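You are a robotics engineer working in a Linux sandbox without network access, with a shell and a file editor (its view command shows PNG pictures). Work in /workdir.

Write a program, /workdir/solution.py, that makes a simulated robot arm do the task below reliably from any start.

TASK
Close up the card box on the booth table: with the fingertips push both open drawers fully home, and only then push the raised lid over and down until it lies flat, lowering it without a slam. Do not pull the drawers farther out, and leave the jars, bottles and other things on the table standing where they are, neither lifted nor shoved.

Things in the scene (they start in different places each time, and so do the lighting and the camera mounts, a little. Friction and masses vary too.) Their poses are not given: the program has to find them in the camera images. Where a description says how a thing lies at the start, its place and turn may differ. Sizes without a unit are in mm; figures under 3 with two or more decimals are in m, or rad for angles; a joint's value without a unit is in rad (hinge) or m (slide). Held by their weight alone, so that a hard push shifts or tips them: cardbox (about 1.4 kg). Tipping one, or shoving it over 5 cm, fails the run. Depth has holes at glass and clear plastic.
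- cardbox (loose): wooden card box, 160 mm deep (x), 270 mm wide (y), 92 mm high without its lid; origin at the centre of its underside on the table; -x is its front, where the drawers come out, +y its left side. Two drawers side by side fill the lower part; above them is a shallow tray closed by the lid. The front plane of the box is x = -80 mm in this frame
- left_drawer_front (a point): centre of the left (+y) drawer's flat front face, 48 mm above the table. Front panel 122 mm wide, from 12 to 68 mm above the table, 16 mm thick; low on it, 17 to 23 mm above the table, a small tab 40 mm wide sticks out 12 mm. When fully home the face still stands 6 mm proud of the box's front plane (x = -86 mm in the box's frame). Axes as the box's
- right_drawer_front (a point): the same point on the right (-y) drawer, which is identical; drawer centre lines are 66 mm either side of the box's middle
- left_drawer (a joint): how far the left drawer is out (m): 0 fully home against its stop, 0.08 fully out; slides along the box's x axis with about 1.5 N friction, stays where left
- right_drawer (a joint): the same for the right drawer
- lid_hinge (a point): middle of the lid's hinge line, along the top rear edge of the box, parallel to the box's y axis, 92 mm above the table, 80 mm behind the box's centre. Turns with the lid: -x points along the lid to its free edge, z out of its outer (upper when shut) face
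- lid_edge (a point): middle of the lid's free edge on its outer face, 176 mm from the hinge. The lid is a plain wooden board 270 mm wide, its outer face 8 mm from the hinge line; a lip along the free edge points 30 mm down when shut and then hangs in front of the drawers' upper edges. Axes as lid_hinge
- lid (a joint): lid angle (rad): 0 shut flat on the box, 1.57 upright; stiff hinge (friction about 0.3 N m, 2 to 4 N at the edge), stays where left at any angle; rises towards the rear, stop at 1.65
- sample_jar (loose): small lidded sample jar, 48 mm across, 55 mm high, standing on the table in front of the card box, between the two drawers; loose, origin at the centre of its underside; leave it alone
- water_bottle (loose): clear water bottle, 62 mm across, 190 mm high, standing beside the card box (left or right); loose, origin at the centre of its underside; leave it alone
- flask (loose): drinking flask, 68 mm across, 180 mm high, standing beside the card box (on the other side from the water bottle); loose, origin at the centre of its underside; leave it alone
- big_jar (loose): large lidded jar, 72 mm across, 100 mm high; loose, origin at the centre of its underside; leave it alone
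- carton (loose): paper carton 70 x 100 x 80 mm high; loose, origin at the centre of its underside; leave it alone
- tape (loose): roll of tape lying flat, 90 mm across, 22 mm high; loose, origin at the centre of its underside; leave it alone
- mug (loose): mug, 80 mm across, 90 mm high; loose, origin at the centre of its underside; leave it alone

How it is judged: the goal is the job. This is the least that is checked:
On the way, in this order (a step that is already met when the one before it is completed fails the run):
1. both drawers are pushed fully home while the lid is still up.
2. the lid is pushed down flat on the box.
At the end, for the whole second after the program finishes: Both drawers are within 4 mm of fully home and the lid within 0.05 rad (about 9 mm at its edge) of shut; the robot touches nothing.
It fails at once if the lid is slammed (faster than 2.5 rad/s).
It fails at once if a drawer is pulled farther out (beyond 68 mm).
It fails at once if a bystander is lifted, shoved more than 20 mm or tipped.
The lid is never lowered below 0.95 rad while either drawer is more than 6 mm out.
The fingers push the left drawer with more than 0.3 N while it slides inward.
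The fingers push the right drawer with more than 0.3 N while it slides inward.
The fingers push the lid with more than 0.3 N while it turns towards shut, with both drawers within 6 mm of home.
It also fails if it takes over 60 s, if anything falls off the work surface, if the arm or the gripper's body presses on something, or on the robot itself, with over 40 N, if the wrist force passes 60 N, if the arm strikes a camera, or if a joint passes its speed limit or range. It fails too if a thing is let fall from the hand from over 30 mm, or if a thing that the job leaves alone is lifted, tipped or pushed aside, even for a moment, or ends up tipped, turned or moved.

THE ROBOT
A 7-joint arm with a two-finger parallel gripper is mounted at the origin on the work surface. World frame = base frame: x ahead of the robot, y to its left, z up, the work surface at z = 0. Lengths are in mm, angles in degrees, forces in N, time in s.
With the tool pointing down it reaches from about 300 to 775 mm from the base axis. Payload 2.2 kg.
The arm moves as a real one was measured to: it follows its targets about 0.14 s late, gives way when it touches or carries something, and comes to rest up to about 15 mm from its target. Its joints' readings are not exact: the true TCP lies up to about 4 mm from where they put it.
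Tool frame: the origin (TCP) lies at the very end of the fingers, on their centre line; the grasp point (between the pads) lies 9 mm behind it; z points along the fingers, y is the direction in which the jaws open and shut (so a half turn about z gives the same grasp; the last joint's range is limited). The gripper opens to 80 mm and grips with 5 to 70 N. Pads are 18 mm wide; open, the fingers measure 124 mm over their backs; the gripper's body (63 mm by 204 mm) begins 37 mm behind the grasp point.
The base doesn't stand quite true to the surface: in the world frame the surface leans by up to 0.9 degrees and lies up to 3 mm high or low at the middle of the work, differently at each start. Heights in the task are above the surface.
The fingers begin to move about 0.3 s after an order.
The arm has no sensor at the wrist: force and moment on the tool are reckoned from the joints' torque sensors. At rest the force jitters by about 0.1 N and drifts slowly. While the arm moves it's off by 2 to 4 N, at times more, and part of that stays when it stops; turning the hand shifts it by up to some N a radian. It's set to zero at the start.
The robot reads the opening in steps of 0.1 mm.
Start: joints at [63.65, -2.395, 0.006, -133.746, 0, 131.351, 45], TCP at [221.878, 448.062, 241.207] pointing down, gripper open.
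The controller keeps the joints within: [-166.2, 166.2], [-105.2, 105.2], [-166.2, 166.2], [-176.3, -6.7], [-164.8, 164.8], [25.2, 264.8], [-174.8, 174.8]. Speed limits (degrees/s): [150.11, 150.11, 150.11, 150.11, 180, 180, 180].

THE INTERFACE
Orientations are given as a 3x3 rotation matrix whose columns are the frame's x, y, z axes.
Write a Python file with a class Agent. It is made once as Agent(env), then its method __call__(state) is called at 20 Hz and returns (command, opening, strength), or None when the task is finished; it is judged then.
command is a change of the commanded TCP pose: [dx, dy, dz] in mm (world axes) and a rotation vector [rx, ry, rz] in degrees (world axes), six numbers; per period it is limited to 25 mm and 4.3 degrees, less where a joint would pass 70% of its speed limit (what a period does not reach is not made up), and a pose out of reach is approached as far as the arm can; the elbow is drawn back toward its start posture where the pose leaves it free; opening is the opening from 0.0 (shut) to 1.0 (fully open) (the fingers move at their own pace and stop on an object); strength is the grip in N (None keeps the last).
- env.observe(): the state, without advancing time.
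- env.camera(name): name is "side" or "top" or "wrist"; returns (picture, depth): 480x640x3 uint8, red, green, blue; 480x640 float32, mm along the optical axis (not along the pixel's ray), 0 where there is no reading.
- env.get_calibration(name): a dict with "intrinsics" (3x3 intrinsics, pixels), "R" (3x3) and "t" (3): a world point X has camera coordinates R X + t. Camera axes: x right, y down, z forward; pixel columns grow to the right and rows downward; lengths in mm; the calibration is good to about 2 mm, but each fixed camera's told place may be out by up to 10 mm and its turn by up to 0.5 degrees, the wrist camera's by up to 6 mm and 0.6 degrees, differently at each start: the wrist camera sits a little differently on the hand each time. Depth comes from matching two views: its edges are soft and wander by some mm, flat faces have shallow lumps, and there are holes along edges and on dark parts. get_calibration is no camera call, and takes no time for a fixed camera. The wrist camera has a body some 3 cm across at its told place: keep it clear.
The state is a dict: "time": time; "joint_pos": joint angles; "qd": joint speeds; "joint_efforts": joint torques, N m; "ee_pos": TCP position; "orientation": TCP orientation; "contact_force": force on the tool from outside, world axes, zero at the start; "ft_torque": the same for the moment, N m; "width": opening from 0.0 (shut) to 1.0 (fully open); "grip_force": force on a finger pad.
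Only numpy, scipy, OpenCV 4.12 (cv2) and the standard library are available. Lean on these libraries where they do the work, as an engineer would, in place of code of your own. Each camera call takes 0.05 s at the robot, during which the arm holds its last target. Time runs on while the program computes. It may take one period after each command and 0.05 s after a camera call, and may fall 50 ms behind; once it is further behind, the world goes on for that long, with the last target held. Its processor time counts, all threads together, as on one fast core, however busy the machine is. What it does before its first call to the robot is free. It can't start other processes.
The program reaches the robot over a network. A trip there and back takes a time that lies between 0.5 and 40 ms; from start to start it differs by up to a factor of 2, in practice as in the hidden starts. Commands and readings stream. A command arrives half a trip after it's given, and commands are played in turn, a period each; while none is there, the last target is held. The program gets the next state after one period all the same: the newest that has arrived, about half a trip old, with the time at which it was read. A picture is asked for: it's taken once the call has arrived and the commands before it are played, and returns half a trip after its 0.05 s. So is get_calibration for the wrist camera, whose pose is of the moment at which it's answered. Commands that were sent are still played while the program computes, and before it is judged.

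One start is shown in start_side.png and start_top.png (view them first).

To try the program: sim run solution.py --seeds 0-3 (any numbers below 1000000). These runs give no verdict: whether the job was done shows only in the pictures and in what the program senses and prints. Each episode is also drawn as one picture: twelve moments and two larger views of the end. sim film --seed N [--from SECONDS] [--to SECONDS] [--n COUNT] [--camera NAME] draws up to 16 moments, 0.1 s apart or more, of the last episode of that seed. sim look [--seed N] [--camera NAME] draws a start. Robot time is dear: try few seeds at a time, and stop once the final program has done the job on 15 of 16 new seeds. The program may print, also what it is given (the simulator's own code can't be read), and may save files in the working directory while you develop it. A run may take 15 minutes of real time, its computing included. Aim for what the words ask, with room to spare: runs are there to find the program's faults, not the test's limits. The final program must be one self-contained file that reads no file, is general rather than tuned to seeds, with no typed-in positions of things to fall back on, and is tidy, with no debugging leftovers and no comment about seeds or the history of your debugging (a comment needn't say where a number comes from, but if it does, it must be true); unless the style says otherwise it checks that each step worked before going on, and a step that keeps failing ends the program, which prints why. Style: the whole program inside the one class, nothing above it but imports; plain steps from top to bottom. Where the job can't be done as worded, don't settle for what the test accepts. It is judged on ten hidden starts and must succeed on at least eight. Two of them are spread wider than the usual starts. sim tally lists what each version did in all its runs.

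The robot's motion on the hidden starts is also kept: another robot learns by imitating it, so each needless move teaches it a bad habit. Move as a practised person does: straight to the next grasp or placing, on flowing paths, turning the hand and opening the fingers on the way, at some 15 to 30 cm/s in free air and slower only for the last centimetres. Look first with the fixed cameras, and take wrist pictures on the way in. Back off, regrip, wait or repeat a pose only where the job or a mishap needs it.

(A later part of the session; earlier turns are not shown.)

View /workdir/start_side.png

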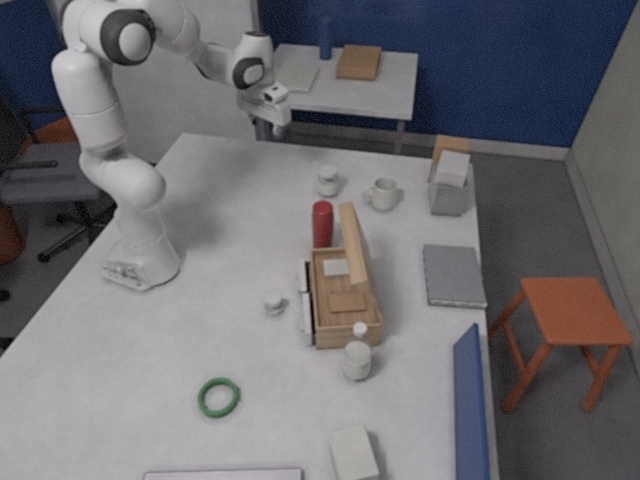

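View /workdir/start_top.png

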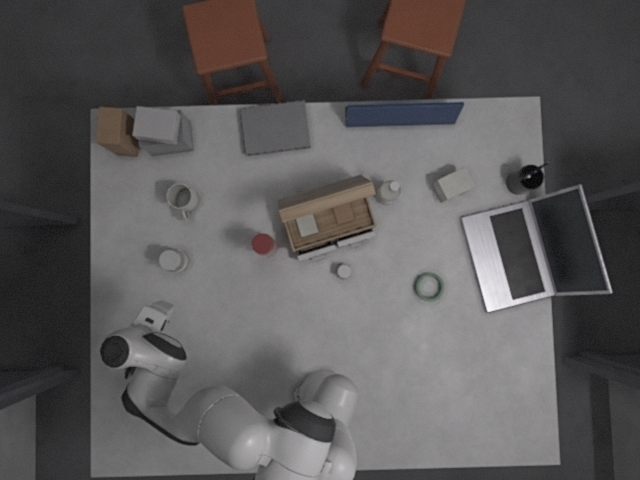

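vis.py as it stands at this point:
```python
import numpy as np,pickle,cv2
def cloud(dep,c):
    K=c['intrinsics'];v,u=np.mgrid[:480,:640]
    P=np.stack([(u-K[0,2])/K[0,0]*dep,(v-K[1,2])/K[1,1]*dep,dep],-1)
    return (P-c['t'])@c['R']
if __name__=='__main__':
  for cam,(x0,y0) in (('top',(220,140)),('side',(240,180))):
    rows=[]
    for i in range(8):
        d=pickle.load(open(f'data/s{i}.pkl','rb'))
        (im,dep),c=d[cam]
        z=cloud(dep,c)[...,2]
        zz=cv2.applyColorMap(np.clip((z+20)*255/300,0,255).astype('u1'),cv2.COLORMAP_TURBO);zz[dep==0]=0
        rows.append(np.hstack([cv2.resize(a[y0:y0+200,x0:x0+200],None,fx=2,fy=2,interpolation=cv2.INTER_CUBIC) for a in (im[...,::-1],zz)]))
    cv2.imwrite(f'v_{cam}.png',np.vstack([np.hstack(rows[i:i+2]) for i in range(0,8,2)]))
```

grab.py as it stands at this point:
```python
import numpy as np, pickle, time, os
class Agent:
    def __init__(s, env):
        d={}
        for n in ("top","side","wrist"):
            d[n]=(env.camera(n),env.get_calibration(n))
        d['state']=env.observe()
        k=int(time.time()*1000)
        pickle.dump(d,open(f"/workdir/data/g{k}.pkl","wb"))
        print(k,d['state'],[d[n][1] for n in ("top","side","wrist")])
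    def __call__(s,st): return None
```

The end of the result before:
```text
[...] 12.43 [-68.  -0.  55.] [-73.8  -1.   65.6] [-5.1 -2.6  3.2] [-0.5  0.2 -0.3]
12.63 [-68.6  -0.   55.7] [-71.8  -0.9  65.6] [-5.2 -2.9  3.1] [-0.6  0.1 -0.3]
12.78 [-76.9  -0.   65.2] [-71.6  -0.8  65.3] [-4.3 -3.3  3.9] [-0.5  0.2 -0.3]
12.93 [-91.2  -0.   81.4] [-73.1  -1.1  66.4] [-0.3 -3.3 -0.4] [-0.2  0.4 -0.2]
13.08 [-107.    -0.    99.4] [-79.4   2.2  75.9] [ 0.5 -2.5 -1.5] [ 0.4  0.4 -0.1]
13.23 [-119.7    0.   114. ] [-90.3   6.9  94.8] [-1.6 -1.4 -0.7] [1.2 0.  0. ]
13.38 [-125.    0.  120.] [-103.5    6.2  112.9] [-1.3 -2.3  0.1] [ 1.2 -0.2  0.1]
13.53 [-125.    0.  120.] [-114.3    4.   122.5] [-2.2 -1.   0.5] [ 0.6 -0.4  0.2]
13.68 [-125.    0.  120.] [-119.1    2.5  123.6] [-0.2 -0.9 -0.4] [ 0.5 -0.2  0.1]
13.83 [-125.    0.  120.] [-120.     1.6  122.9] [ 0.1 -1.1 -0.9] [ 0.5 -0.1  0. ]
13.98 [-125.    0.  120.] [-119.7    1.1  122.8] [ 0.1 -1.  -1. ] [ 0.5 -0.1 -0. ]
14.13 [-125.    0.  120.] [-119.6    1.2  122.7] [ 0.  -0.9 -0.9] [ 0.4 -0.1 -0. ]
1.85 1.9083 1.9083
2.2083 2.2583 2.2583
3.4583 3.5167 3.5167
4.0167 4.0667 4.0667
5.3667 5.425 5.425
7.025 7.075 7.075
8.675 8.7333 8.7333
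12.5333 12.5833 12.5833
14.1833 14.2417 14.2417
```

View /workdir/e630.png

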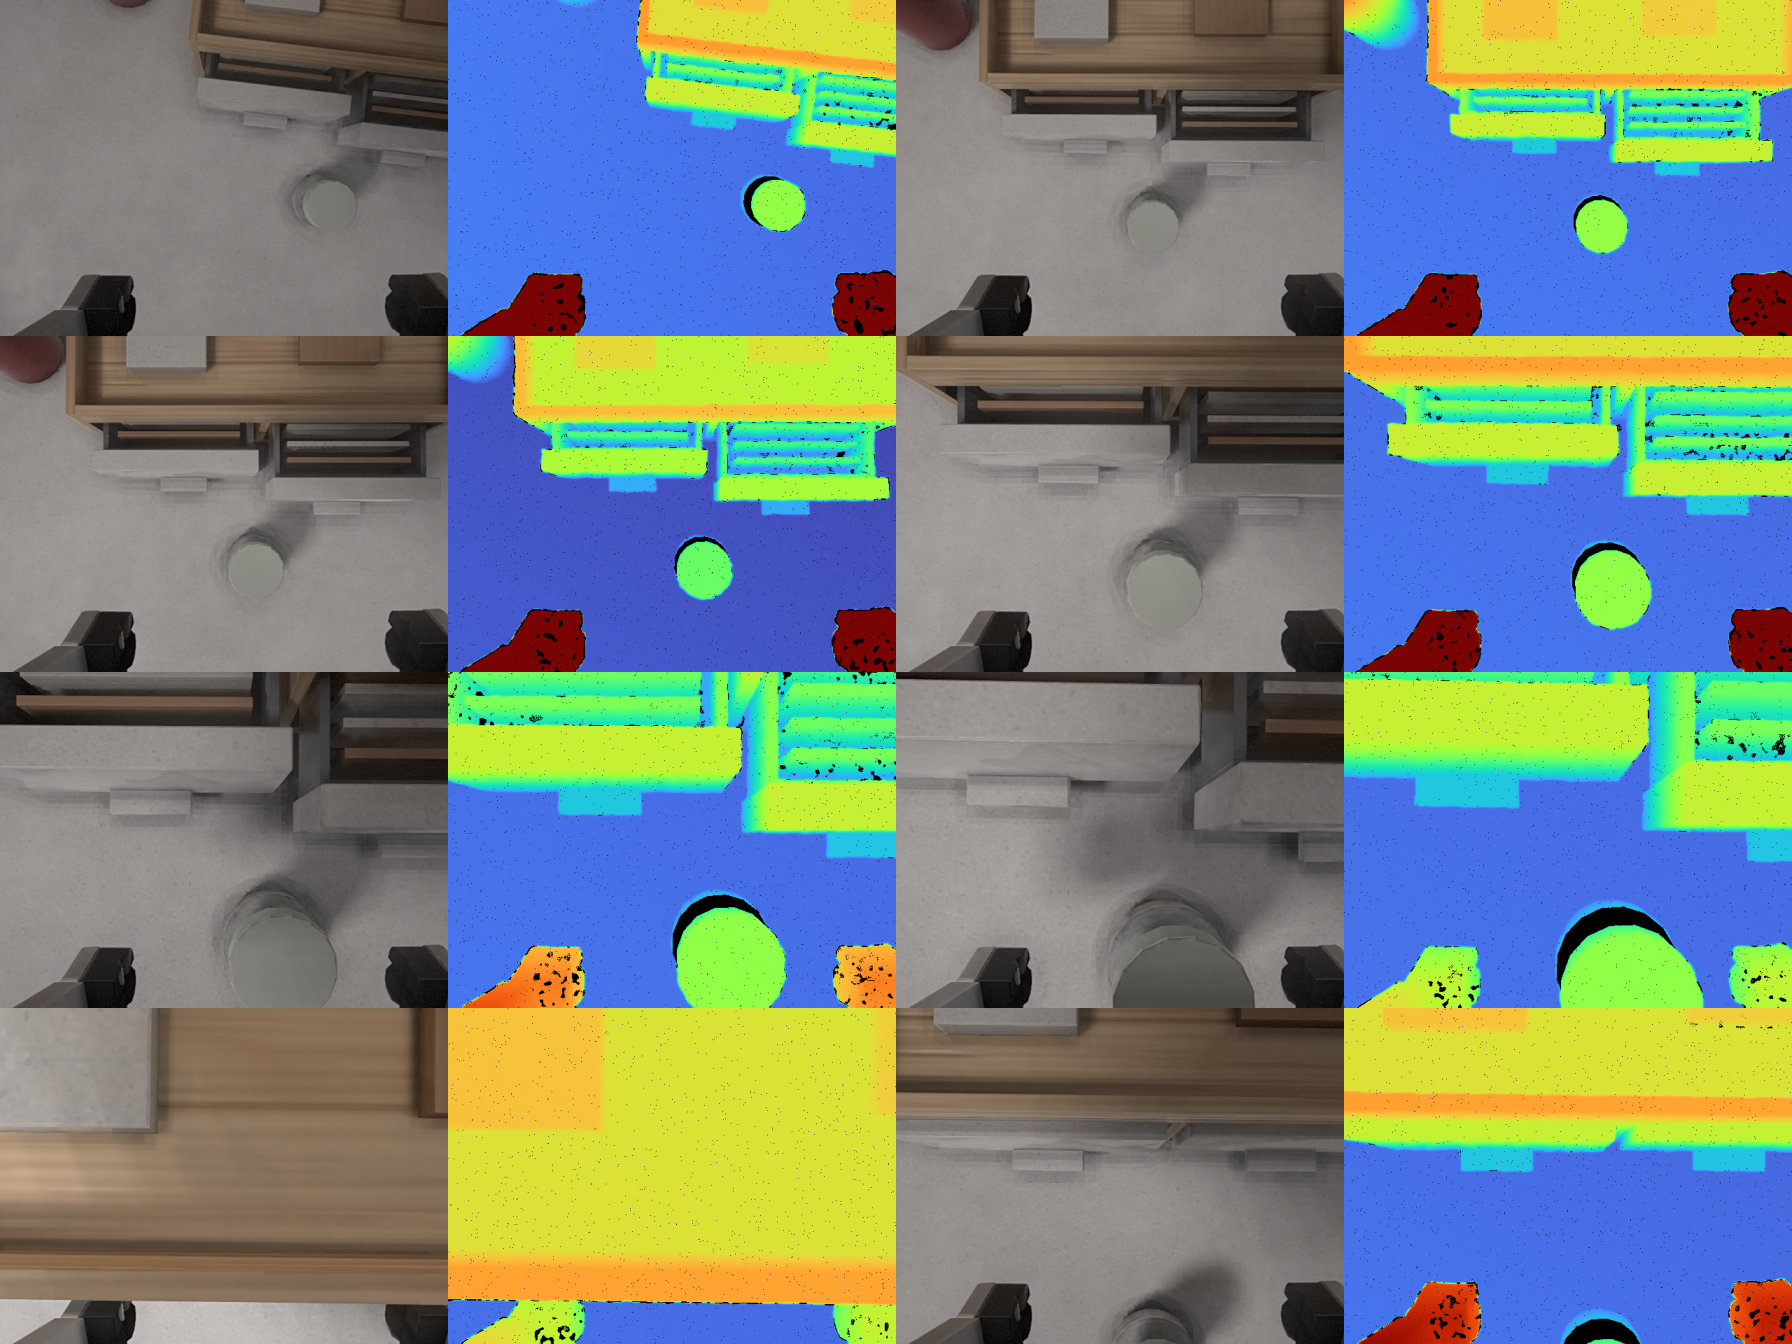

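```bash
cd /workdir; cat > an2.py <<'E'
import numpy as np,pickle,cv2
from vis import cloud
from scipy.spatial.transform import Rotation as Rot
np.set_printoptions(suppress=True,linewidth=200,precision=1)
ims=[]
for f in ('e630','e574'):
    log,pics,o,R,pl=pickle.load(open(f'data/{f}.pkl','rb'))
    for st,p,r in log[:200:10]: print(f"{st['time']:.2f}",st['joint_pos'],st['qd'])
    for k,((im,dep),c,a,b,d) in enumerate(pics):
        P=cloud(dep,c)[dep>0];L=(P-o)@R
        rim=L[(abs(L[:,1])<110)&(L[:,2]>78)&(L[:,2]<110)&(L[:,0]>-105)&(L[:,0]<-40)]
        if len(rim)>100:
            top=np.percentile(rim[:,2],90);rim=rim[rim[:,2]>top-4]
            print(k,'rim',np.percentile(rim[:,0],[1,50,99]),top.round(1),np.polyfit(rim[:,1],rim[:,0],1)[0]*57.3,'v',(b['ee_pos']-a['ee_pos'])@R)
        if k in(2,4,7,8):
            img=np.full((400,640,3),255,'u1')
            for s,col in((1,(255,0,0)),(-1,(0,0,255))):
                X=L[(abs(s*L[:,1]-45)<12)&(L[:,0]>-190)&(L[:,0]<-31)&(L[:,2]<109)&(L[:,2]>10)]
                img[((110-X[:,2])*4-1).astype(int),((X[:,0]+190)*4).astype(int)]=col
            for x in range(0,640,40): img[:,x]=200
            for x in range(0,400,40): img[x]=200
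            ims.append(img)
E
cat >> an2.py <<'E'
cv2.imwrite('v.png',np.hstack([np.vstack(ims[:4]),np.vstack(ims[4:])]))
ims=[]
for i in range(8):
    d=pickle.load(open(f'data/s{i}.pkl','rb'));(im,dep),c=d['wrist'];st=d['state']
    T=(cloud(dep,c)[(dep>0)&(dep<160)]-st['ee_pos'])@st['orientation']
    img=np.full((300,800,3),255,'u1')
    for s,col in((1,(255,0,0)),(-1,(0,0,255))):
        X=T[(s*T[:,1]>0)&(abs(T[:,1])<65)&(T[:,2]>-30)&(T[:,2]<15)&(abs(T[:,0])<24)]
        img[((X[:,2]+30)*6).astype(int),((X[:,0]+25)*6).astype(int)]=col
        img[((X[:,2]+30)*6).astype(int),((abs(X[:,1])-10)*6+330).astype(int)]=col
        tip=np.percentile(X[:,2],98);Y=X[(X[:,2]>tip-14)&(X[:,2]<tip-2)]
        print(i,s,len(X),tip.round(1),np.percentile(Y[:,0],[50,75,90]),np.percentile(Y[:,1],[5,50,95]))
    img[180]=0;img[:,150]=0;img[:,510]=0
    ims.append(img)
cv2.imwrite('v2.png',np.hstack([np.vstack(ims[:4]),np.vstack(ims[4:])]))
E
python3 an2.py
```

View /workdir/v.png

View /workdir/v2.png

```text
0.00 [  63.7   -2.4    0.  -133.8    0.   131.3   45. ] [-0.  0.  0.  0.  0.  0.  0.]
0.55 [  62.3   -3.2   -1.4 -136.1   -0.   132.6   45. ] [ -9.2 -10.1  -7.4 -16.4  -0.9   9.5  -0. ]
1.05 [  53.8  -13.9   -6.8 -149.    -4.4  138.8   45.4] [-25.8 -25.4 -13.5 -28.3 -13.3  14.3  -0. ]
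1.55 [  37.8  -23.   -14.7 -159.3  -11.   146.7   44.2] [-33.4  -7.3 -18.9 -10.1  -8.5  17.4 -11.5]
2.11 [  25.3  -23.2  -24.9 -160.4  -12.   155.    36.8] [-10.4   5.4 -15.3   2.    0.3  14.1  -8.6]
2.67 [  22.   -17.2  -30.2 -156.2   -4.8  159.5   29.1] [-4.8  9.  -0.5  6.4 11.9  2.9 -9.9]
3.17 [  19.7  -15.8  -28.2 -155.4   -1.8  159.8   26.9] [-6.2  0.4  7.2 -0.   4.9  0.  -3.3]
3.72 [  16.9  -15.3  -25.1 -155.4    0.9  160.    25. ] [-1.7  3.7  2.7  0.  10.   4.1 -7.9]
4.28 [  20.    -6.4  -25.4 -156.    18.5  168.6   11.2] [ 18.8  20.3  -5.8  -0.   69.2  17.5 -53.6]
4.78 [  23.     1.6  -23.6 -154.2   42.3  172.8   -7.8] [-6.8  4.   9.2  2.7  1.3  1.1  0.1]
5.28 [  18.4    1.8  -19.2 -154.    42.3  172.8   -7.8] [-8.2  0.   8.2  0.  -0.   0.2  0. ]
5.83 [  13.5    3.3  -12.7 -153.2   53.6  173.8  -17.3] [-16.8  14.3  25.8   7.9  64.1   6.1 -55.7]
6.33 [   4.3   13.2   -1.1 -146.7   77.5  176.5  -39.8] [-8.9 11.5  8.1  8.1  7.3  1.8 -9. ]
6.83 [   2.2   14.2    1.  -145.9   77.8  177.1  -40.3] [-3.5 -0.   3.6 -0.  -0.   0.8  0. ]
7.38 [   0.    14.4    3.3 -145.7   80.3  177.6  -42.7] [ -7.    3.2   8.6   3.6  26.7   2.3 -26.3]
7.88 [  -1.6   19.7    5.  -141.    96.6  178.1  -59.6] [  0.   10.7  -1.6   8.6  15.8   0.  -17.4]
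8.38 [   1.2   21.1    2.  -139.8   97.9  178.1  -60.9] [ 7.3  0.  -6.3  0.   0.5 -0.4  0. ]
8.94 [   4.    21.1   -0.7 -139.7   98.   177.3  -60.9] [ 3.2  0.  -2.6  1.7 -0.  -1.1  0.7]
9.44 [   5.3   22.    -1.5 -138.1   94.6  177.2  -56.3] [  1.1   3.   -0.4   3.4 -11.6  -0.   12.5]
9.94 [   5.5   23.4   -1.5 -136.5   88.5  177.2  -50.1] [ -0.    2.6  -0.    3.1 -12.8   0.   12.8]
0 rim [-75.8 -71.1 -53.5] 103.0 4.896602755653283 v [  2.4 -15.8   1.1]
1 rim [-75.6 -71.  -45.1] 101.5 3.064121680084216 v [ 2.  -9.5 -0.1]
2 rim [-76.2 -73.1 -68.7] 100.8 0.3556749830324727 v [-0. -0. -0.]
3 rim [-76.3 -73.1 -68.9] 94.3 0.2987148588194342 v [-0.1  0.  -7.3]
4 rim [-76.1 -73.2 -68.5] 101.0 0.2725876396594377 v [ 0.  0. -0.]
5 rim [-104.9 -101.   -96.1] 78.5 -0.06406089248127121 v [-0. -0. -0.]
6 rim [-104.9 -100.9  -96.4] 78.5 0.35181584337608884 v [ 0.1 -0.1  0. ]
7 rim [-60.8 -56.9 -54. ] 100.8 0.3580167771592483 v [ 0.5 -0.1 -0. ]
8 rim [-60.2 -57.1 -53.2] 100.9 0.3056197889673756 v [-0.  0. -0.]
0.00 [  63.7   -2.4    0.  -133.8   -0.   131.3   45. ] [ 0.  0.  0.  0.  0. -0.  0.]
0.55 [  62.7   -2.7   -0.9 -135.2   -0.   132.3   45.6] [ -6.6  -5.6  -4.8 -10.9   0.    8.4   5.6]
1.05 [  56.8  -10.6   -4.  -144.9   -3.7  137.9   51.4] [-17.7 -20.4  -6.5 -23.3 -11.4  13.1  14.4]
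1.55 [  45.2  -19.5   -7.1 -155.1   -9.7  144.8   57.8] [-27.1 -13.8  -5.7 -15.9 -10.9  14.2   9.9]
2.11 [  32.1  -23.3   -9.6 -160.2  -13.7  151.8   61.4] [-17.   -0.4  -3.1  -3.2  -4.4  11.1   6.3]
2.66 [  24.8  -23.3  -10.6 -161.   -14.6  155.9   62.4] [-7.1  0.   0.  -0.6 -0.1  3.3 -0. ]
3.16 [  23.9  -23.3  -10.5 -161.2  -14.6  156.4   62.4] [-1.7  0.   1.7 -0.1  0.   0.3 -0. ]
3.72 [  22.8  -23.3   -9.3 -161.4  -14.6  156.8   62.4] [-2.5  0.   2.  -3.5  0.   5.7 -0. ]
4.27 [  19.5  -16.4   -7.  -164.7  -14.9  167.7   63. ] [-9.9 22.7  7.6 -1.8 -8.1 25.   8.1]
4.77 [  13.6   -7.8   -2.5 -164.8  -20.   176.    67.4] [-2.6  2.2  2.3  0.   0.   1.8 -0. ]
5.27 [  13.2   -7.7   -2.  -164.8  -19.9  176.1   67.4] [-1.1  0.   1.1 -0.  -0.   0.1  0. ]
5.83 [   6.2   -6.1    3.1 -164.6  -31.5  178.3   76.7] [ -50.5   14.9   31.4    5.2 -103.    12.8   82.8]
6.33 [  -2.     4.4    3.6 -155.9  -79.5  181.   118.3] [  5.1  15.2  -7.1  11.8 -17.3   1.4  16.9]
6.83 [  -0.2    6.1    2.  -154.6  -80.4  181.2  119.3] [ 2.5 -0.  -2.6 -0.  -0.   0.3 -0. ]
7.38 [   1.3    6.3    0.4 -153.9  -86.3  181.3  124.8] [  3.8   4.1  -4.7   8.1 -51.    0.1  49.8]
7.88 [  -2.    12.6    4.7 -147.4 -109.9  180.5  149.2] [-19.3  12.7  21.1   8.5 -14.9  -4.8  14.6]
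8.38 [  -8.5   14.4   11.1 -146.4 -110.7  179.3  149.8] [-8.9  0.   9.2  0.   0.1 -2.  -0. ]
8.93 [ -12.3   14.4   14.8 -146.4 -110.7  178.5  149.1] [-3.3  0.4  2.3  0.   3.6 -1.  -6.9]
9.43 [ -13.    15.5   15.3 -145.3 -104.9  178.1  142.8] [ -0.1   3.2  -0.    3.2  12.3  -0.5 -12.8]
9.93 [ -13.    17.    15.3 -143.7  -98.9  177.9  136.5] [  0.    2.9  -0.    3.1  12.2  -0.2 -12.5]
0 rim [-91.1 -86.5 -80.7] 88.7 1.999118165075601 v [  3.7 -11.1   0.2]
1 rim [-91.8 -87.1 -81.7] 88.1 1.435994210176181 v [ 2.4 -6.9  0.3]
2 rim [-92.5 -89.4 -85.5] 86.9 0.41075306299555825 v [ 0.  -0.1  0. ]
3 rim [-93.  -89.8 -85.9] 81.4 0.4342125097043128 v [-0.5 -0.1 -5.9]
4 rim [-92.6 -89.3 -85. ] 86.6 0.44870019597344696 v [-0. -0. -0.]
5 rim [-92.4 -89.3 -84.8] 86.3 0.434455271853498 v [ 0. -0.  0.]
6 rim [-92.4 -90.7 -88. ] 86.1 0.414068492873618 v [0.2 0.  0.1]
7 rim [-77.9 -65.6 -61.9] 86.3 -0.2509289481969958 v [ 0.5 -0.  -0. ]
8 rim [-68.7 -65.2 -61.4] 86.6 0.6248595799463791 v [ 0.   0.1 -0. ]
0 1 4046 1.2 [1.1 5.7 6.3] [42.6 43.8 48.9]
0 -1 7660 -2.5 [5.9 6.3 6.6] [-50.2 -41.7 -37. ]
1 1 6569 0.0 [6.1 6.9 7.3] [36.6 38.1 48.2]
1 -1 8767 -2.4 [6.4 6.8 7.1] [-56.3 -47.3 -43.4]
2 1 4853 1.7 [1.5 4.2 4.6] [41.  42.3 50.2]
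2 -1 8343 -0.5 [4.5 4.9 5.2] [-52.  -43.6 -38.6]
3 1 4916 -0.8 [5.2 9.3 9.8] [40.8 41.9 47.2]
3 -1 10191 -4.2 [ 9.7 10.1 10.4] [-52.1 -43.3 -38.8]
4 1 6996 4.0 [ 7.  10.4 10.8] [40.3 41.6 50.9]
4 -1 13440 1.4 [ 9.9 10.3 10.6] [-52.2 -42.7 -38.9]
5 1 5875 2.6 [ 7.8 12.4 12.8] [41.9 43.1 49.6]
5 -1 14053 -0.3 [12.9 13.3 13.6] [-51.  -42.  -37.7]
6 1 3743 -2.4 [3.2 8.2 9.4] [42.2 43.3 46.5]
6 -1 8584 -5.0 [9.1 9.5 9.8] [-50.5 -41.8 -37.4]
7 1 5625 -0.9 [ 6.6  9.6 10.1] [38.3 39.6 47.7]
7 -1 10238 -3.3 [9.1 9.6 9.9] [-54.  -44.6 -40.9]
```

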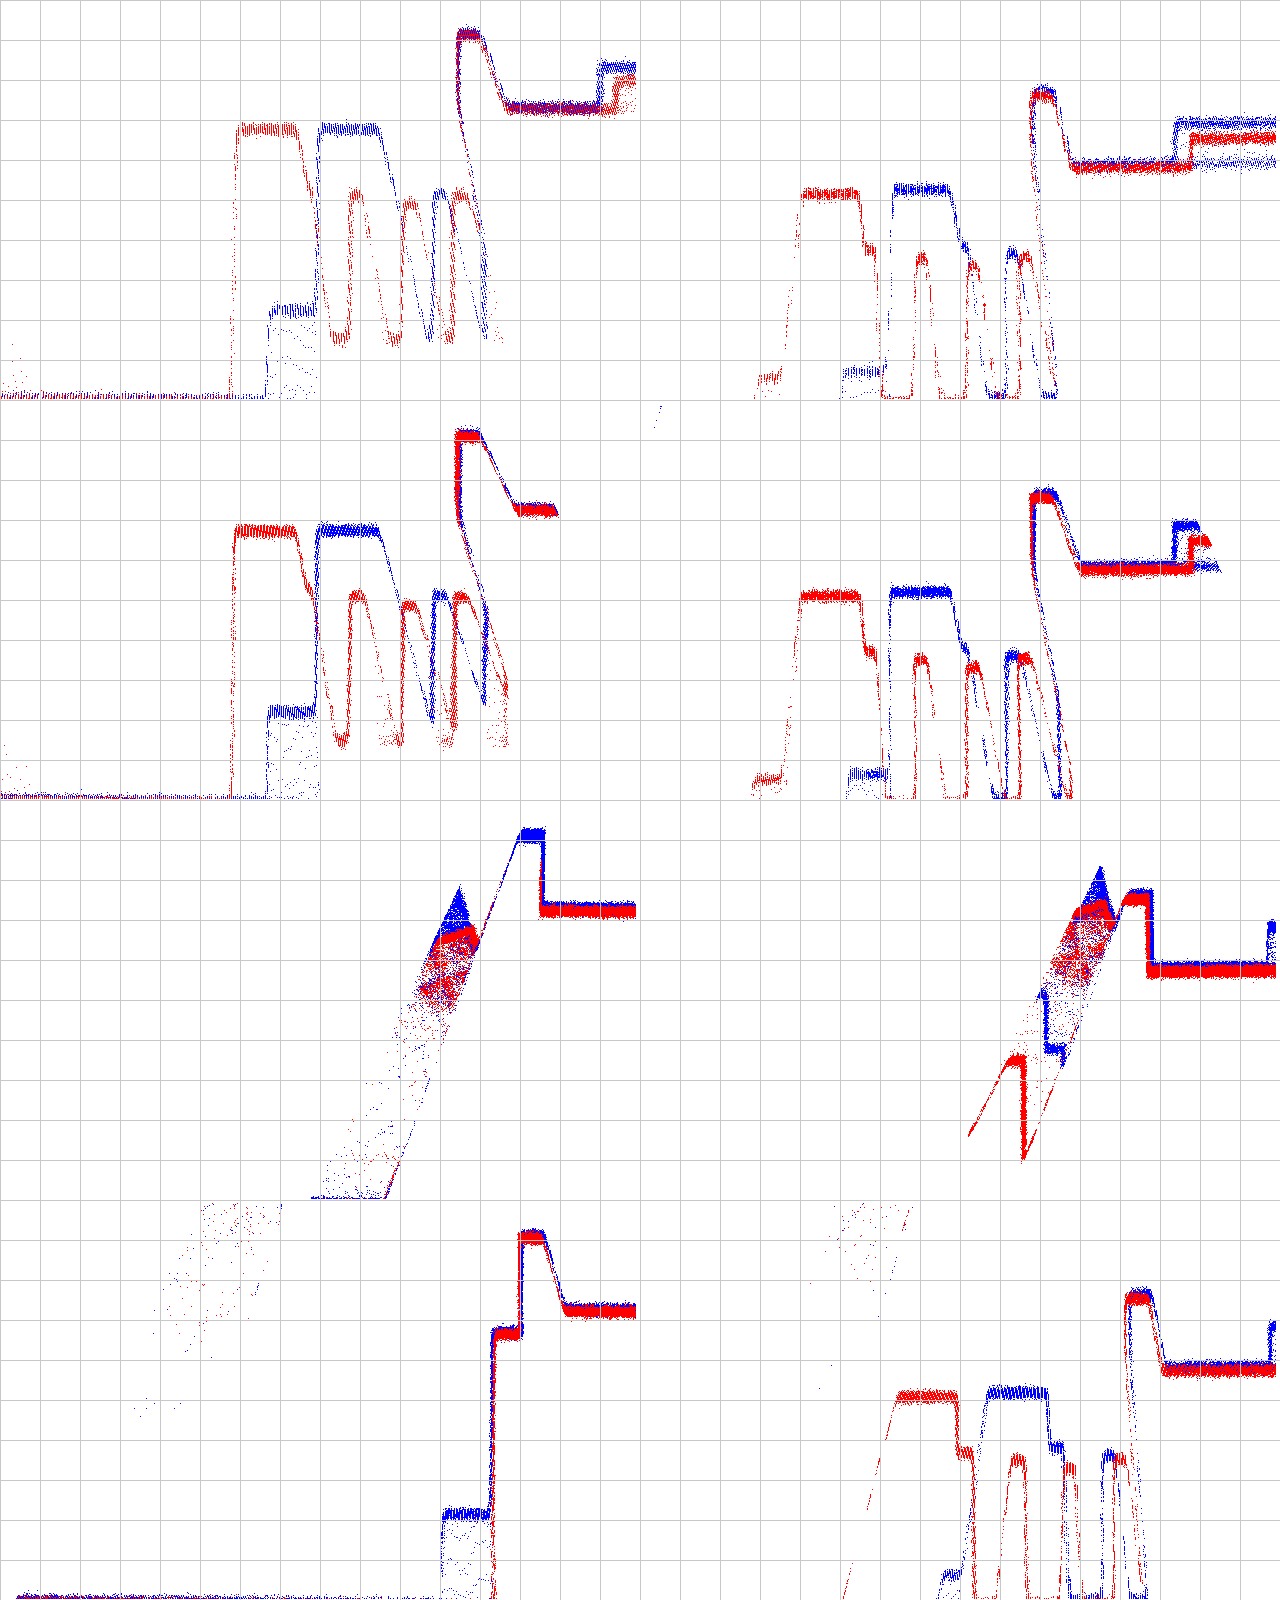

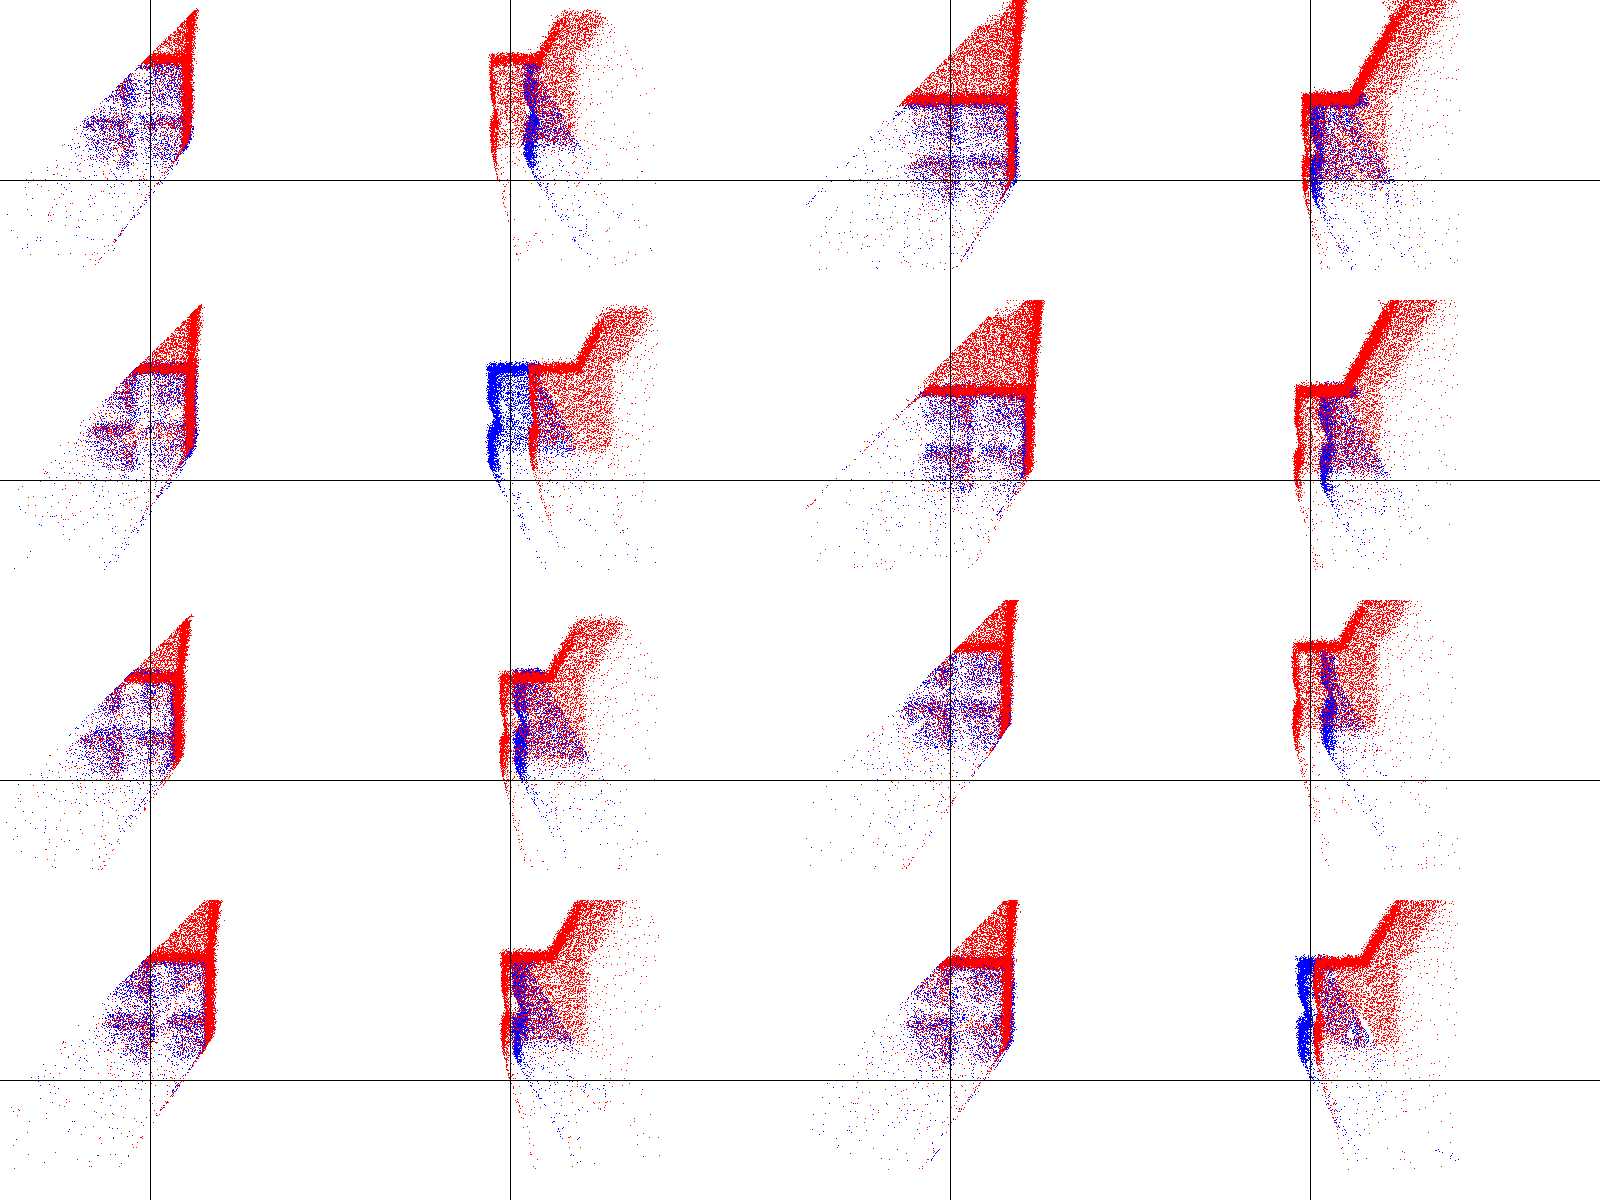

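```bash
cd /workdir; cat > solution.py <<'E'
import cv2
import numpy as np
from scipy import ndimage
from scipy.interpolate import BSpline
from scipy.spatial.transform import Rotation


class Agent:
    """Closes the card box: both drawers in one stroke of the open fingers, then the lid.

    A pose is (x, y, z, yaw, tilt) in mm and rad; tilt swings the fingers forward from
    straight down. The box slides about as easily as its drawers do, so the stroke is
    ended by sight and not by force.
    """

    # The box, in its own frame.
    FRONT_X, HOME_X, HINGE_X = -80.0, -86.0, 80.0
    RIM_Z, DRAWER_TOP_Z, JAR_TOP_Z = 92.0, 68.0, 55.0
    LID_LENGTH, LID_WIDTH, LID_THICKNESS, LIP = 176.0, 270.0, 8.0, 30.0

    # The hand.
    PAD_HALF_WIDTH, PAD_LENGTH = 9.0, 18.0
    CAMERA_ROOM = 125.0     # kept between fingers and lip while the wrist camera passes it
    PUSH_Z = 56.0           # fingertips on the drawer fronts, gripper body above the rim
    LID_TILT = 0.2          # eases the reach behind the raised lid

    # Motion.
    PERIOD, LAG = 0.05, 0.18
    FREE_SPEED, ACCELERATION = 280.0, 650.0
    TRIM_GAIN = 0.12
    FORCE_LIMIT = 28.0

    # Checks.
    DRAWER_TOLERANCE, LID_TOLERANCE, TRIES = 2.5, 0.03, 3

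    def __init__(self, env):
        self.env = env
        self.state = env.observe()
        hand = self.state["orientation"]
        self.pose = np.r_[self.state["ee_pos"], np.arctan2(hand[1, 0], hand[0, 0]), 0.0]
        self.velocity = np.zeros(5)
        self.history = [np.r_[self.state["time"], self.pose]]
        self.trim = np.zeros(6)
        self.sent = self.pose[:3], self.hand_rotation(self.pose)
        self.opening = 1.0
        self.steps = self.job()

    def __call__(self, state):
        self.state = state
        try:
            return next(self.steps, None)
        except RuntimeError as reason:
            print("Stopped:", reason)
            return None

    # ------------------------------------------------------------------ the job

    def job(self):
        self.find_box()
        self.calibrate_wrist_camera()
        yield from self.approach()
        yield from self.close_drawers()
        yield from self.close_lid()
        print("Done: both drawers are home and the lid is shut.")

    def approach(self):
        """Swing over the bottles and start down in front of the box."""
        above = self.at(self.lookout_x(), 0, 240)
        way = above - self.pose
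        before = above - way * min(0.5, 200 / np.linalg.norm(way[:3]))
        yield from self.glide([(before, self.FREE_SPEED), (above, self.FREE_SPEED),
                               (self.at(self.lookout_x(), 0, 175), 150)], stop=False)

    def close_drawers(self):
        """Push both drawers with a finger either side of the jar; a drawer left out is pushed alone."""
        points = self.refine_box(self.wrist_points())
        points = self.centre_between_drawers(points)
        out = self.drawers_out(points)
        lane = self.jar_y(points, out.max())
        for _ in range(self.TRIES + 1):
            yield from self.push_stroke(lane, out.max())
            out = self.drawers_out(self.refine_box(self.wrist_points()))
            if out.max() < self.DRAWER_TOLERANCE:
                return
            print(f"Drawers still out: left {out[0]:.1f} mm, right {out[1]:.1f} mm.")
            self.opening = 0.0
            lane = 30.0 if out[0] > out[1] else -30.0
        raise RuntimeError("the drawers do not go home")

    def push_stroke(self, lane, out):
        """Come down in front of the drawers, push to the stop, and rise to where they can be seen."""
        home = self.HOME_X - self.PAD_HALF_WIDTH
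        start = home - out - 20
        back = min(start, self.lookout_x())
        yield from self.glide([(self.at(back, lane, 115), 200),
                               (self.at(start, lane, self.PUSH_Z + 20), 110),
                               (self.at(start, lane, self.PUSH_Z), 70),
                               (self.at(start + 15, lane, self.PUSH_Z), 70),
                               (self.at(home - 8, lane, self.PUSH_Z), 70),
                               (self.at(home + 2, lane, self.PUSH_Z), 25)])
        for _ in range(20):
            if self.in_box_frame(self.state["ee_pos"])[0] > home + 0.5:
                break
            yield self.command(self.pose)
        yield from self.glide([(self.at(home - 22, lane, self.PUSH_Z + 8), 150),
                               (self.at(self.lookout_x(), lane, 110), 200),
                               (self.at(self.lookout_x(), lane, 170), 200)], stop=False)

    def close_lid(self):
        """Reach over the lid, draw it down along its arc and press it shut."""
        angle = self.lid_angle + 0.14
        behind = self.on_lid(angle, 158)
        over = self.RIM_Z + self.LID_LENGTH + 28
        lip_x = self.lip_x()
        behind_x = self.in_box_frame(behind[:3])[0]
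        path = [(self.at(self.lookout_x(), 0, 225, self.LID_TILT / 3), self.FREE_SPEED),
                (self.at(lip_x - 50, 0, over, self.LID_TILT), self.FREE_SPEED),
                (self.at(behind_x + 8, 0, over, self.LID_TILT), 200),
                (self.at(behind_x + 8, 0, self.in_box_frame(behind[:3])[2], self.LID_TILT), 90)]
        for _ in range(self.TRIES):
            yield from self.lower_lid(path, angle)
            angle = self.lid_angle_when_low(self.in_box_frame(self.wrist_points()))
            if angle < self.LID_TOLERANCE:
                return
            print(f"Lid still open by {angle:.2f} rad.")
            path, angle = [], angle + 0.14
        raise RuntimeError("the lid does not shut")

    def lower_lid(self, path, first_angle):
        """Follow the path, then the lid's arc; press until the lid resists; lift clear."""
        angles = np.linspace(first_angle, 0.08, 11)[1:]
        radii = np.interp(angles, [0, first_angle], [148, 158])
        speeds = np.interp(angles, [0.08, 0.4, first_angle - 0.3, first_angle], [40, 150, 150, 60])
        arc = [(self.on_lid(a, r), v) for a, r, v in zip(angles, radii, speeds)]
        yield from self.glide(path + arc, stop=False)
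        sliding = self.state["contact_force"][2]
        yield from self.glide([(self.on_lid(-0.07, 148), 35)],
                              until=lambda: self.state["contact_force"][2] > sliding + 5)
        self.velocity = np.zeros(5)
        yield from self.glide([(self.pose + [0, 0, 70, 0, 0], 180)])

    # ------------------------------------------------------------------ geometry

    def at(self, x, y, z, tilt=0.0):
        """Hand pose for a point of the box's frame, square to the box."""
        point = self.origin + Rotation.from_euler("z", self.yaw).apply([x, y, z])
        return np.r_[point, self.yaw, tilt]

    def in_box_frame(self, points):
        return (points - self.origin) @ Rotation.from_euler("z", self.yaw).as_matrix()

    def on_lid(self, angle, radius):
        """Hand pose with the fingertips' near corners on the lid's outer face."""
        tilt = self.LID_TILT * np.clip(angle - 0.3, 0, 1)
        x = self.HINGE_X - radius * np.cos(angle) + self.LID_THICKNESS * np.sin(angle)
        z = self.RIM_Z + radius * np.sin(angle) + self.LID_THICKNESS * np.cos(angle)
        return self.at(x + self.PAD_HALF_WIDTH * np.cos(tilt), 0,
                       z + self.PAD_HALF_WIDTH * np.sin(tilt), tilt)

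    def lip_x(self):
        """How far forward the raised lid reaches."""
        return (self.HINGE_X - self.LID_LENGTH * np.cos(self.lid_angle)
                - self.LIP * np.sin(self.lid_angle))

    def lookout_x(self):
        """Where the wrist camera sees the box's front and passes clear of the lip."""
        return min(-140.0, self.lip_x() - self.CAMERA_ROOM)

    @staticmethod
    def hand_rotation(pose):
        return Rotation.from_euler("ZYX", [pose[3], -pose[4], np.pi])

    # ------------------------------------------------------------------ seeing

    @staticmethod
    def back_project(depth, intrinsics, stride=1):
        rows, columns = np.mgrid[:depth.shape[0]:stride, :depth.shape[1]:stride]
        z = depth[::stride, ::stride]
        return np.dstack([(columns - intrinsics[0, 2]) / intrinsics[0, 0] * z,
                          (rows - intrinsics[1, 2]) / intrinsics[1, 1] * z, z])

    @staticmethod
    def crop(points, what, x=(-np.inf, np.inf), y=(-np.inf, np.inf), z=(-np.inf, np.inf)):
        low, high = np.array([x, y, z]).T
        inside = points[np.all((points > low) & (points < high), axis=1)]
        if len(inside) < 20:
            raise RuntimeError(f"cannot see {what}")
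        return inside

    @staticmethod
    def commonest(values):
        counts, edges = np.histogram(values, np.arange(values.min() - 1, values.max() + 1, 0.25))
        return edges[np.argmax(ndimage.gaussian_filter1d(counts.astype(float), 2))] + 0.125

    def find_box(self):
        """Box pose and lid angle from the top camera, by the raised lip and the front rim."""
        depth = self.env.camera("top")[1]
        camera = self.env.get_calibration("top")
        cloud = (self.back_project(depth, camera["intrinsics"]) - camera["t"]) @ camera["R"]
        near = (depth > 0) & (cloud[..., 0] > 200) & (np.hypot(cloud[..., 0], cloud[..., 1]) < 900)

        table = self.crop(cloud[near][::10], "the table", z=(-35, 35))
        terms = np.c_[table[:, :2], np.ones(len(table))]
        flat = np.ones(len(table), bool)
        for tolerance in (15, 8, 5, 5):
            plane = np.linalg.lstsq(terms[flat], table[flat, 2], rcond=None)[0]
            flat = abs(terms @ plane - table[:, 2]) < tolerance
        cloud[..., 2] -= cloud[..., :2] @ plane[:2] + plane[2]

        labels, _ = ndimage.label(near & (cloud[..., 2] > 215) & (cloud[..., 2] < 295))
        lip, misfit = None, 60.0
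        for label in np.flatnonzero(np.bincount(labels.ravel())[1:] > 300) + 1:
            blob = cloud[labels == label]
            blob = blob[blob[:, 2] > np.percentile(blob[:, 2], 90) - 20]
            short, long = sorted(cv2.minAreaRect(blob[:, :2].astype(np.float32))[1])
            error = abs(long - self.LID_WIDTH) + abs(short - self.LIP - self.LID_THICKNESS)
            if error < misfit:
                lip, misfit = blob[:, :2], error
        if lip is None:
            raise RuntimeError("cannot see the raised lid")
        middle = lip.mean(axis=0)
        across = np.linalg.svd(lip - middle, full_matrices=False)[2][1]
        across *= np.sign(across @ middle)
        self.origin, self.yaw = np.r_[middle, 0.0], np.arctan2(across[1], across[0])

        tray = self.crop(self.in_box_frame(cloud[near]), "the tray", (-200, -30), (-120, 120), (-30, 110))
        offsets = np.arange(-190.0, -40.0)
        profile = [np.median(np.r_[0, tray[abs(tray[:, 0] - x) < 2.5, 2]]) for x in offsets]
        if max(profile) < self.DRAWER_TOP_Z:
            raise RuntimeError("cannot see the box's front rim")
        front = offsets[np.argmax(profile)] - 3
        self.origin = self.at(front - self.FRONT_X, 0, 0)[:3]
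        self.origin[2] = self.origin[:2] @ plane[:2] + plane[2]

        lip_to_hinge = front - self.FRONT_X + self.HINGE_X
        hang = (self.LIP - self.LID_THICKNESS) / 2
        self.lid_angle = (np.arccos(lip_to_hinge / np.hypot(self.LID_LENGTH, hang))
                          + np.arctan2(hang, self.LID_LENGTH))

    def calibrate_wrist_camera(self):
        """The camera's pose on the hand, its place corrected by the finger pads in its view."""
        depth = self.env.camera("wrist")[1]
        camera = self.env.get_calibration("wrist")
        state = self.env.observe()
        self.intrinsics = camera["intrinsics"]
        self.eye_rotation = camera["R"] @ state["orientation"]
        self.eye_place = (-camera["t"] @ camera["R"] - state["ee_pos"]) @ state["orientation"]
        points = self.back_project(depth, self.intrinsics)[depth > 0] @ self.eye_rotation + self.eye_place
        pads = self.crop(points, "the fingers", (-20, 20), (-60, 60), (-27, 8))
        side = self.commonest(pads[:, 0])
        heel = self.commonest(self.crop(pads, "the pads", x=(side - 14, side - 3), z=(-27, -10))[:, 2])
        pads = self.crop(pads, "the pads", z=(heel, heel + 14))
        middle = (np.percentile(self.crop(pads, "a pad", y=(0, 60))[:, 1], 5)
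                  + np.percentile(self.crop(pads, "a pad", y=(-60, 0))[:, 1], 95)) / 2
        self.eye_place -= [side - self.PAD_HALF_WIDTH, middle, heel + self.PAD_LENGTH]

    def wrist_points(self):
        """World points from a wrist picture, using the hand's pose at the moment it was taken."""
        before = self.env.observe()
        depth = self.env.camera("wrist")[1]
        after = self.env.observe()
        share = np.clip(1 - self.PERIOD / max(after["time"] - before["time"], self.PERIOD), 0, 1)
        place = (1 - share) * before["ee_pos"] + share * after["ee_pos"]
        hand = Rotation.from_matrix([before["orientation"], after["orientation"]]).mean([1 - share, share])
        points = self.back_project(depth, self.intrinsics, stride=2).reshape(-1, 3)
        points = points[points[:, 2] > 0] @ self.eye_rotation + self.eye_place
        return hand.apply(points) + place

    def refine_box(self, points):
        """Put the box's frame on the front rim; returns the points in that frame."""
        front = self.crop(self.in_box_frame(points), "the box's front", (-115, -20), (-100, 100), (60, 115))
        top = np.percentile(front[:, 2], 98)
        rim = self.crop(front, "the front rim", z=(top - 4, top + 4))
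        strips = [rim[abs(rim[:, 1] - y) < 5] for y in range(-95, 100, 10)]
        edge = np.array([(s[:, 1].mean(), np.percentile(s[:, 0], 3)) for s in strips if len(s) > 10])
        if len(edge) < 6:
            raise RuntimeError("cannot see enough of the front rim")
        slope, x = theilslopes(edge[:, 1], edge[:, 0], method="joint")[:2]
        corner = self.at(x, 0, np.median(rim[:, 2]))[:3]
        self.yaw -= np.arctan(slope)
        self.origin = self.origin + corner - self.at(self.FRONT_X, 0, self.RIM_Z)[:3]
        return self.in_box_frame(points)

    def centre_between_drawers(self, points):
        """Shift the box's frame sideways onto the gap between the drawer fronts."""
        tops = self.crop(points, "the drawer fronts", (-170, self.HOME_X), (-50, 50),
                         (self.DRAWER_TOP_Z - 4, self.DRAWER_TOP_Z + 4))
        places = np.arange(-35.0, 36.0)
        middle = places[np.argmin([np.sum(abs(tops[:, 1] - y) < 6) for y in places])]
        self.origin = self.at(0, middle, 0)[:3]
        return points - [0, middle, 0]

    def drawers_out(self, points):
        """How far the left and the right drawer stand out."""
        faces = [self.crop(points, "a drawer", (-170, self.FRONT_X + 3), span,
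                           (self.DRAWER_TOP_Z - 4, self.RIM_Z + 4)) for span in ((20, 100), (-100, -20))]
        return np.array([self.HOME_X - np.percentile(face[:, 0], 2) for face in faces])

    def jar_y(self, points, out):
        """The jar's sideways place, limited so that each finger still meets its own drawer."""
        jar = self.crop(points, "the sample jar", (-270, self.HOME_X - out - 5), (-65, 65),
                        (self.JAR_TOP_Z - 8, self.JAR_TOP_Z + 8))
        return np.clip(np.median(jar[:, 1]), -25, 25)

    def lid_angle_when_low(self, points):
        """The lid's angle from the height of its outer face near the free edge."""
        face = self.crop(points, "the lowered lid", (-70, -45), (-30, 30), (self.RIM_Z, 160))
        rise = face[:, 2] - self.RIM_Z - self.LID_THICKNESS
        return np.median(np.arctan2(rise, self.HINGE_X - face[:, 0]))

    # ------------------------------------------------------------------ moving

    def glide(self, path, stop=True, until=None):
        """Follow (pose, speed) waypoints with rounded corners, carrying on from the present velocity."""
        speed_now = np.linalg.norm(self.velocity[:3])
        lead = [(self.pose, max(speed_now, path[0][1]))]
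        if speed_now > 0:
            lead.append((self.pose + 0.08 * self.velocity, lead[0][1]))
        controls = np.array([np.r_[pose, speed] for pose, speed in lead + path])
        degree = min(2, len(controls) - 1)
        knots = np.r_[[0] * degree, np.linspace(0, 1, len(controls) - degree + 1), [1] * degree]
        curve = BSpline(knots, controls, degree)(np.linspace(0, 1, 300))

        chords = np.diff(curve[:, :3], axis=0)
        lengths = np.maximum(np.linalg.norm(chords, axis=1), 1e-6)
        bend = np.linalg.norm(np.diff(chords / lengths[:, None], axis=0), axis=1) / lengths[1:]
        limit = np.minimum(curve[:, 5] ** 2, self.ACCELERATION / np.maximum(np.r_[0, bend, 0], 1e-9))
        limit[0] = speed_now ** 2
        if stop:
            limit[-1] = 0
        gain = 2 * self.ACCELERATION * np.r_[0, np.cumsum(lengths)]
        limit = np.minimum.accumulate(limit - gain) + gain
        limit = np.minimum.accumulate((limit + gain)[::-1])[::-1] - gain
        speed = np.sqrt(np.maximum(limit, 1e-6))
        times = np.r_[0, np.cumsum(2 * lengths / (speed[1:] + speed[:-1]))]

        for time in np.linspace(0, times[-1], int(np.ceil(times[-1] / self.PERIOD)) + 1)[1:]:
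            if until is not None and until():
                return
            yield self.command(np.array([np.interp(time, times, column) for column in curve.T[:5]]))
        if stop:
            self.velocity = np.zeros(5)

    def command(self, pose):
        """One period's command toward a pose, with a slow trim that cancels the arm's standing error."""
        state = self.state
        if np.linalg.norm(state["contact_force"]) > self.FORCE_LIMIT:
            raise RuntimeError("the hand has run into something")
        past = np.array(self.history[-20:])
        due = np.array([np.interp(state["time"] - self.LAG, past[:, 0], column) for column in past.T[1:]])
        twist = self.hand_rotation(due) * Rotation.from_matrix(state["orientation"]).inv()
        self.trim += self.TRIM_GAIN * np.r_[due[:3] - state["ee_pos"], twist.as_rotvec(degrees=True)]
        bound = np.array([20, 20, 20, 3, 3, 3])
        self.trim = np.clip(self.trim, -bound, bound)

        place = pose[:3] + self.trim[:3]
        hand = Rotation.from_rotvec(self.trim[3:], degrees=True) * self.hand_rotation(pose)
        change = np.r_[place - self.sent[0], (hand * self.sent[1].inv()).as_rotvec(degrees=True)]
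        self.sent = place, hand
        self.velocity = (pose - self.pose) / self.PERIOD
        self.pose = pose
        self.history.append(np.r_[state["time"], pose])
        return change, self.opening, None
E
sed -i 's/^from scipy.spatial.transform import Rotation/&\nfrom scipy.stats import theilslopes/' solution.py
cat > mkdev.py <<'E'
s=open('solution.py').read().replace('class Agent:','class Base:')
s+='''
import pickle
class Agent(Base):
    def __init__(s,env):
        s.log=[];s.pics=[];super().__init__(env)
    def __call__(s,st):
        r=super().__call__(st)
        s.log.append((st,s.pose.copy(),s.trim.copy(),s.origin.copy(),s.yaw))
        if r is None:
            q=np.array([l[0]['joint_pos'] for l in s.log]);print('q5 range',q[:,4].min().round(),q[:,4].max().round(),'q4',q[:,3].min().round(),q[:,3].max().round(),'file',s.name)
            pickle.dump((s.log,s.pics),open(f'/workdir/data/{s.name}.pkl','wb'))
        return r
    def find_box(s):
        super().find_box();s.name='r%d_%d'%tuple(s.origin[:2]);print('box',s.origin.round(1),np.degrees(s.yaw).round(1),'lid',s.lid_angle.round(2))
    def refine_box(s,p):
        o,y=s.origin.copy(),s.yaw;r=super().refine_box(p);s.pics.append(r.astype('f4'))
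        print(' t',s.state['time'],'shift',(-s.in_box_frame(o)).round(1),np.degrees(s.yaw-y).round(2),'out',s.drawers_out(r).round(1));return r
    def jar_y(s,p,o):
        r=super().jar_y(p,o);print(' jar',r.round(1));return r
    def lid_angle_when_low(s,p):
        s.pics.append(p.astype('f4'));r=super().lid_angle_when_low(p)
        f=p[(abs(p[:,1])<30)&(abs(p[:,2]-100)<5)];print(' lid',r.round(3),'edge x',np.percentile(f[:,0],0.5).round(1));return r
'''
open('dev.py','w').write(s)
E
cat > off.py <<'E'
import pickle,numpy as np,time
from solution import Agent
class Env:
    def __init__(s,d): s.d=d
    def observe(s): return s.d['state']
    def camera(s,n): return s.d[n][0]
    def get_calibration(s,n): return s.d[n][1]
for i in range(8):
    a=Agent(Env(pickle.load(open(f'data/s{i}.pkl','rb'))));t=time.time();a.find_box();a.calibrate_wrist_camera()
    print(a.origin.round(1),np.degrees(a.yaw).round(1),a.lid_angle.round(2),a.eye_place.round(1),round(time.time()-t,3))
E
python3 off.py; python3 mkdev.py
```

```text
[ 629.6 -146.6    2.5] -9.7 1.35 [ 74.8 -16.3 -90.3] 0.058
[631.5 -18.   -7.8] 10.9 1.34 [ 74.2 -10.1 -91.7] 0.042
[574.3 130.6   7.3] 7.9 1.38 [ 76.4 -14.7 -93.2] 0.04
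[598.6 110.3   6.7] 17.7 1.36 [ 71.3 -14.4 -89.9] 0.045
[581.9 -49.3  -2. ] -32.7 1.41 [ 70.7 -14.2 -96.9] 0.043
[536.7 -49.7  -7.2] -0.1 1.3 [ 68.  -15.6 -95.4] 0.043
[5.999e+02 6.290e+01 5.000e-01] 29.5 1.24 [ 71.7 -15.8 -88.2] 0.046
[601.   93.    2.9] 8.7 1.21 [ 71.6 -12.2 -90.7] 0.046
```

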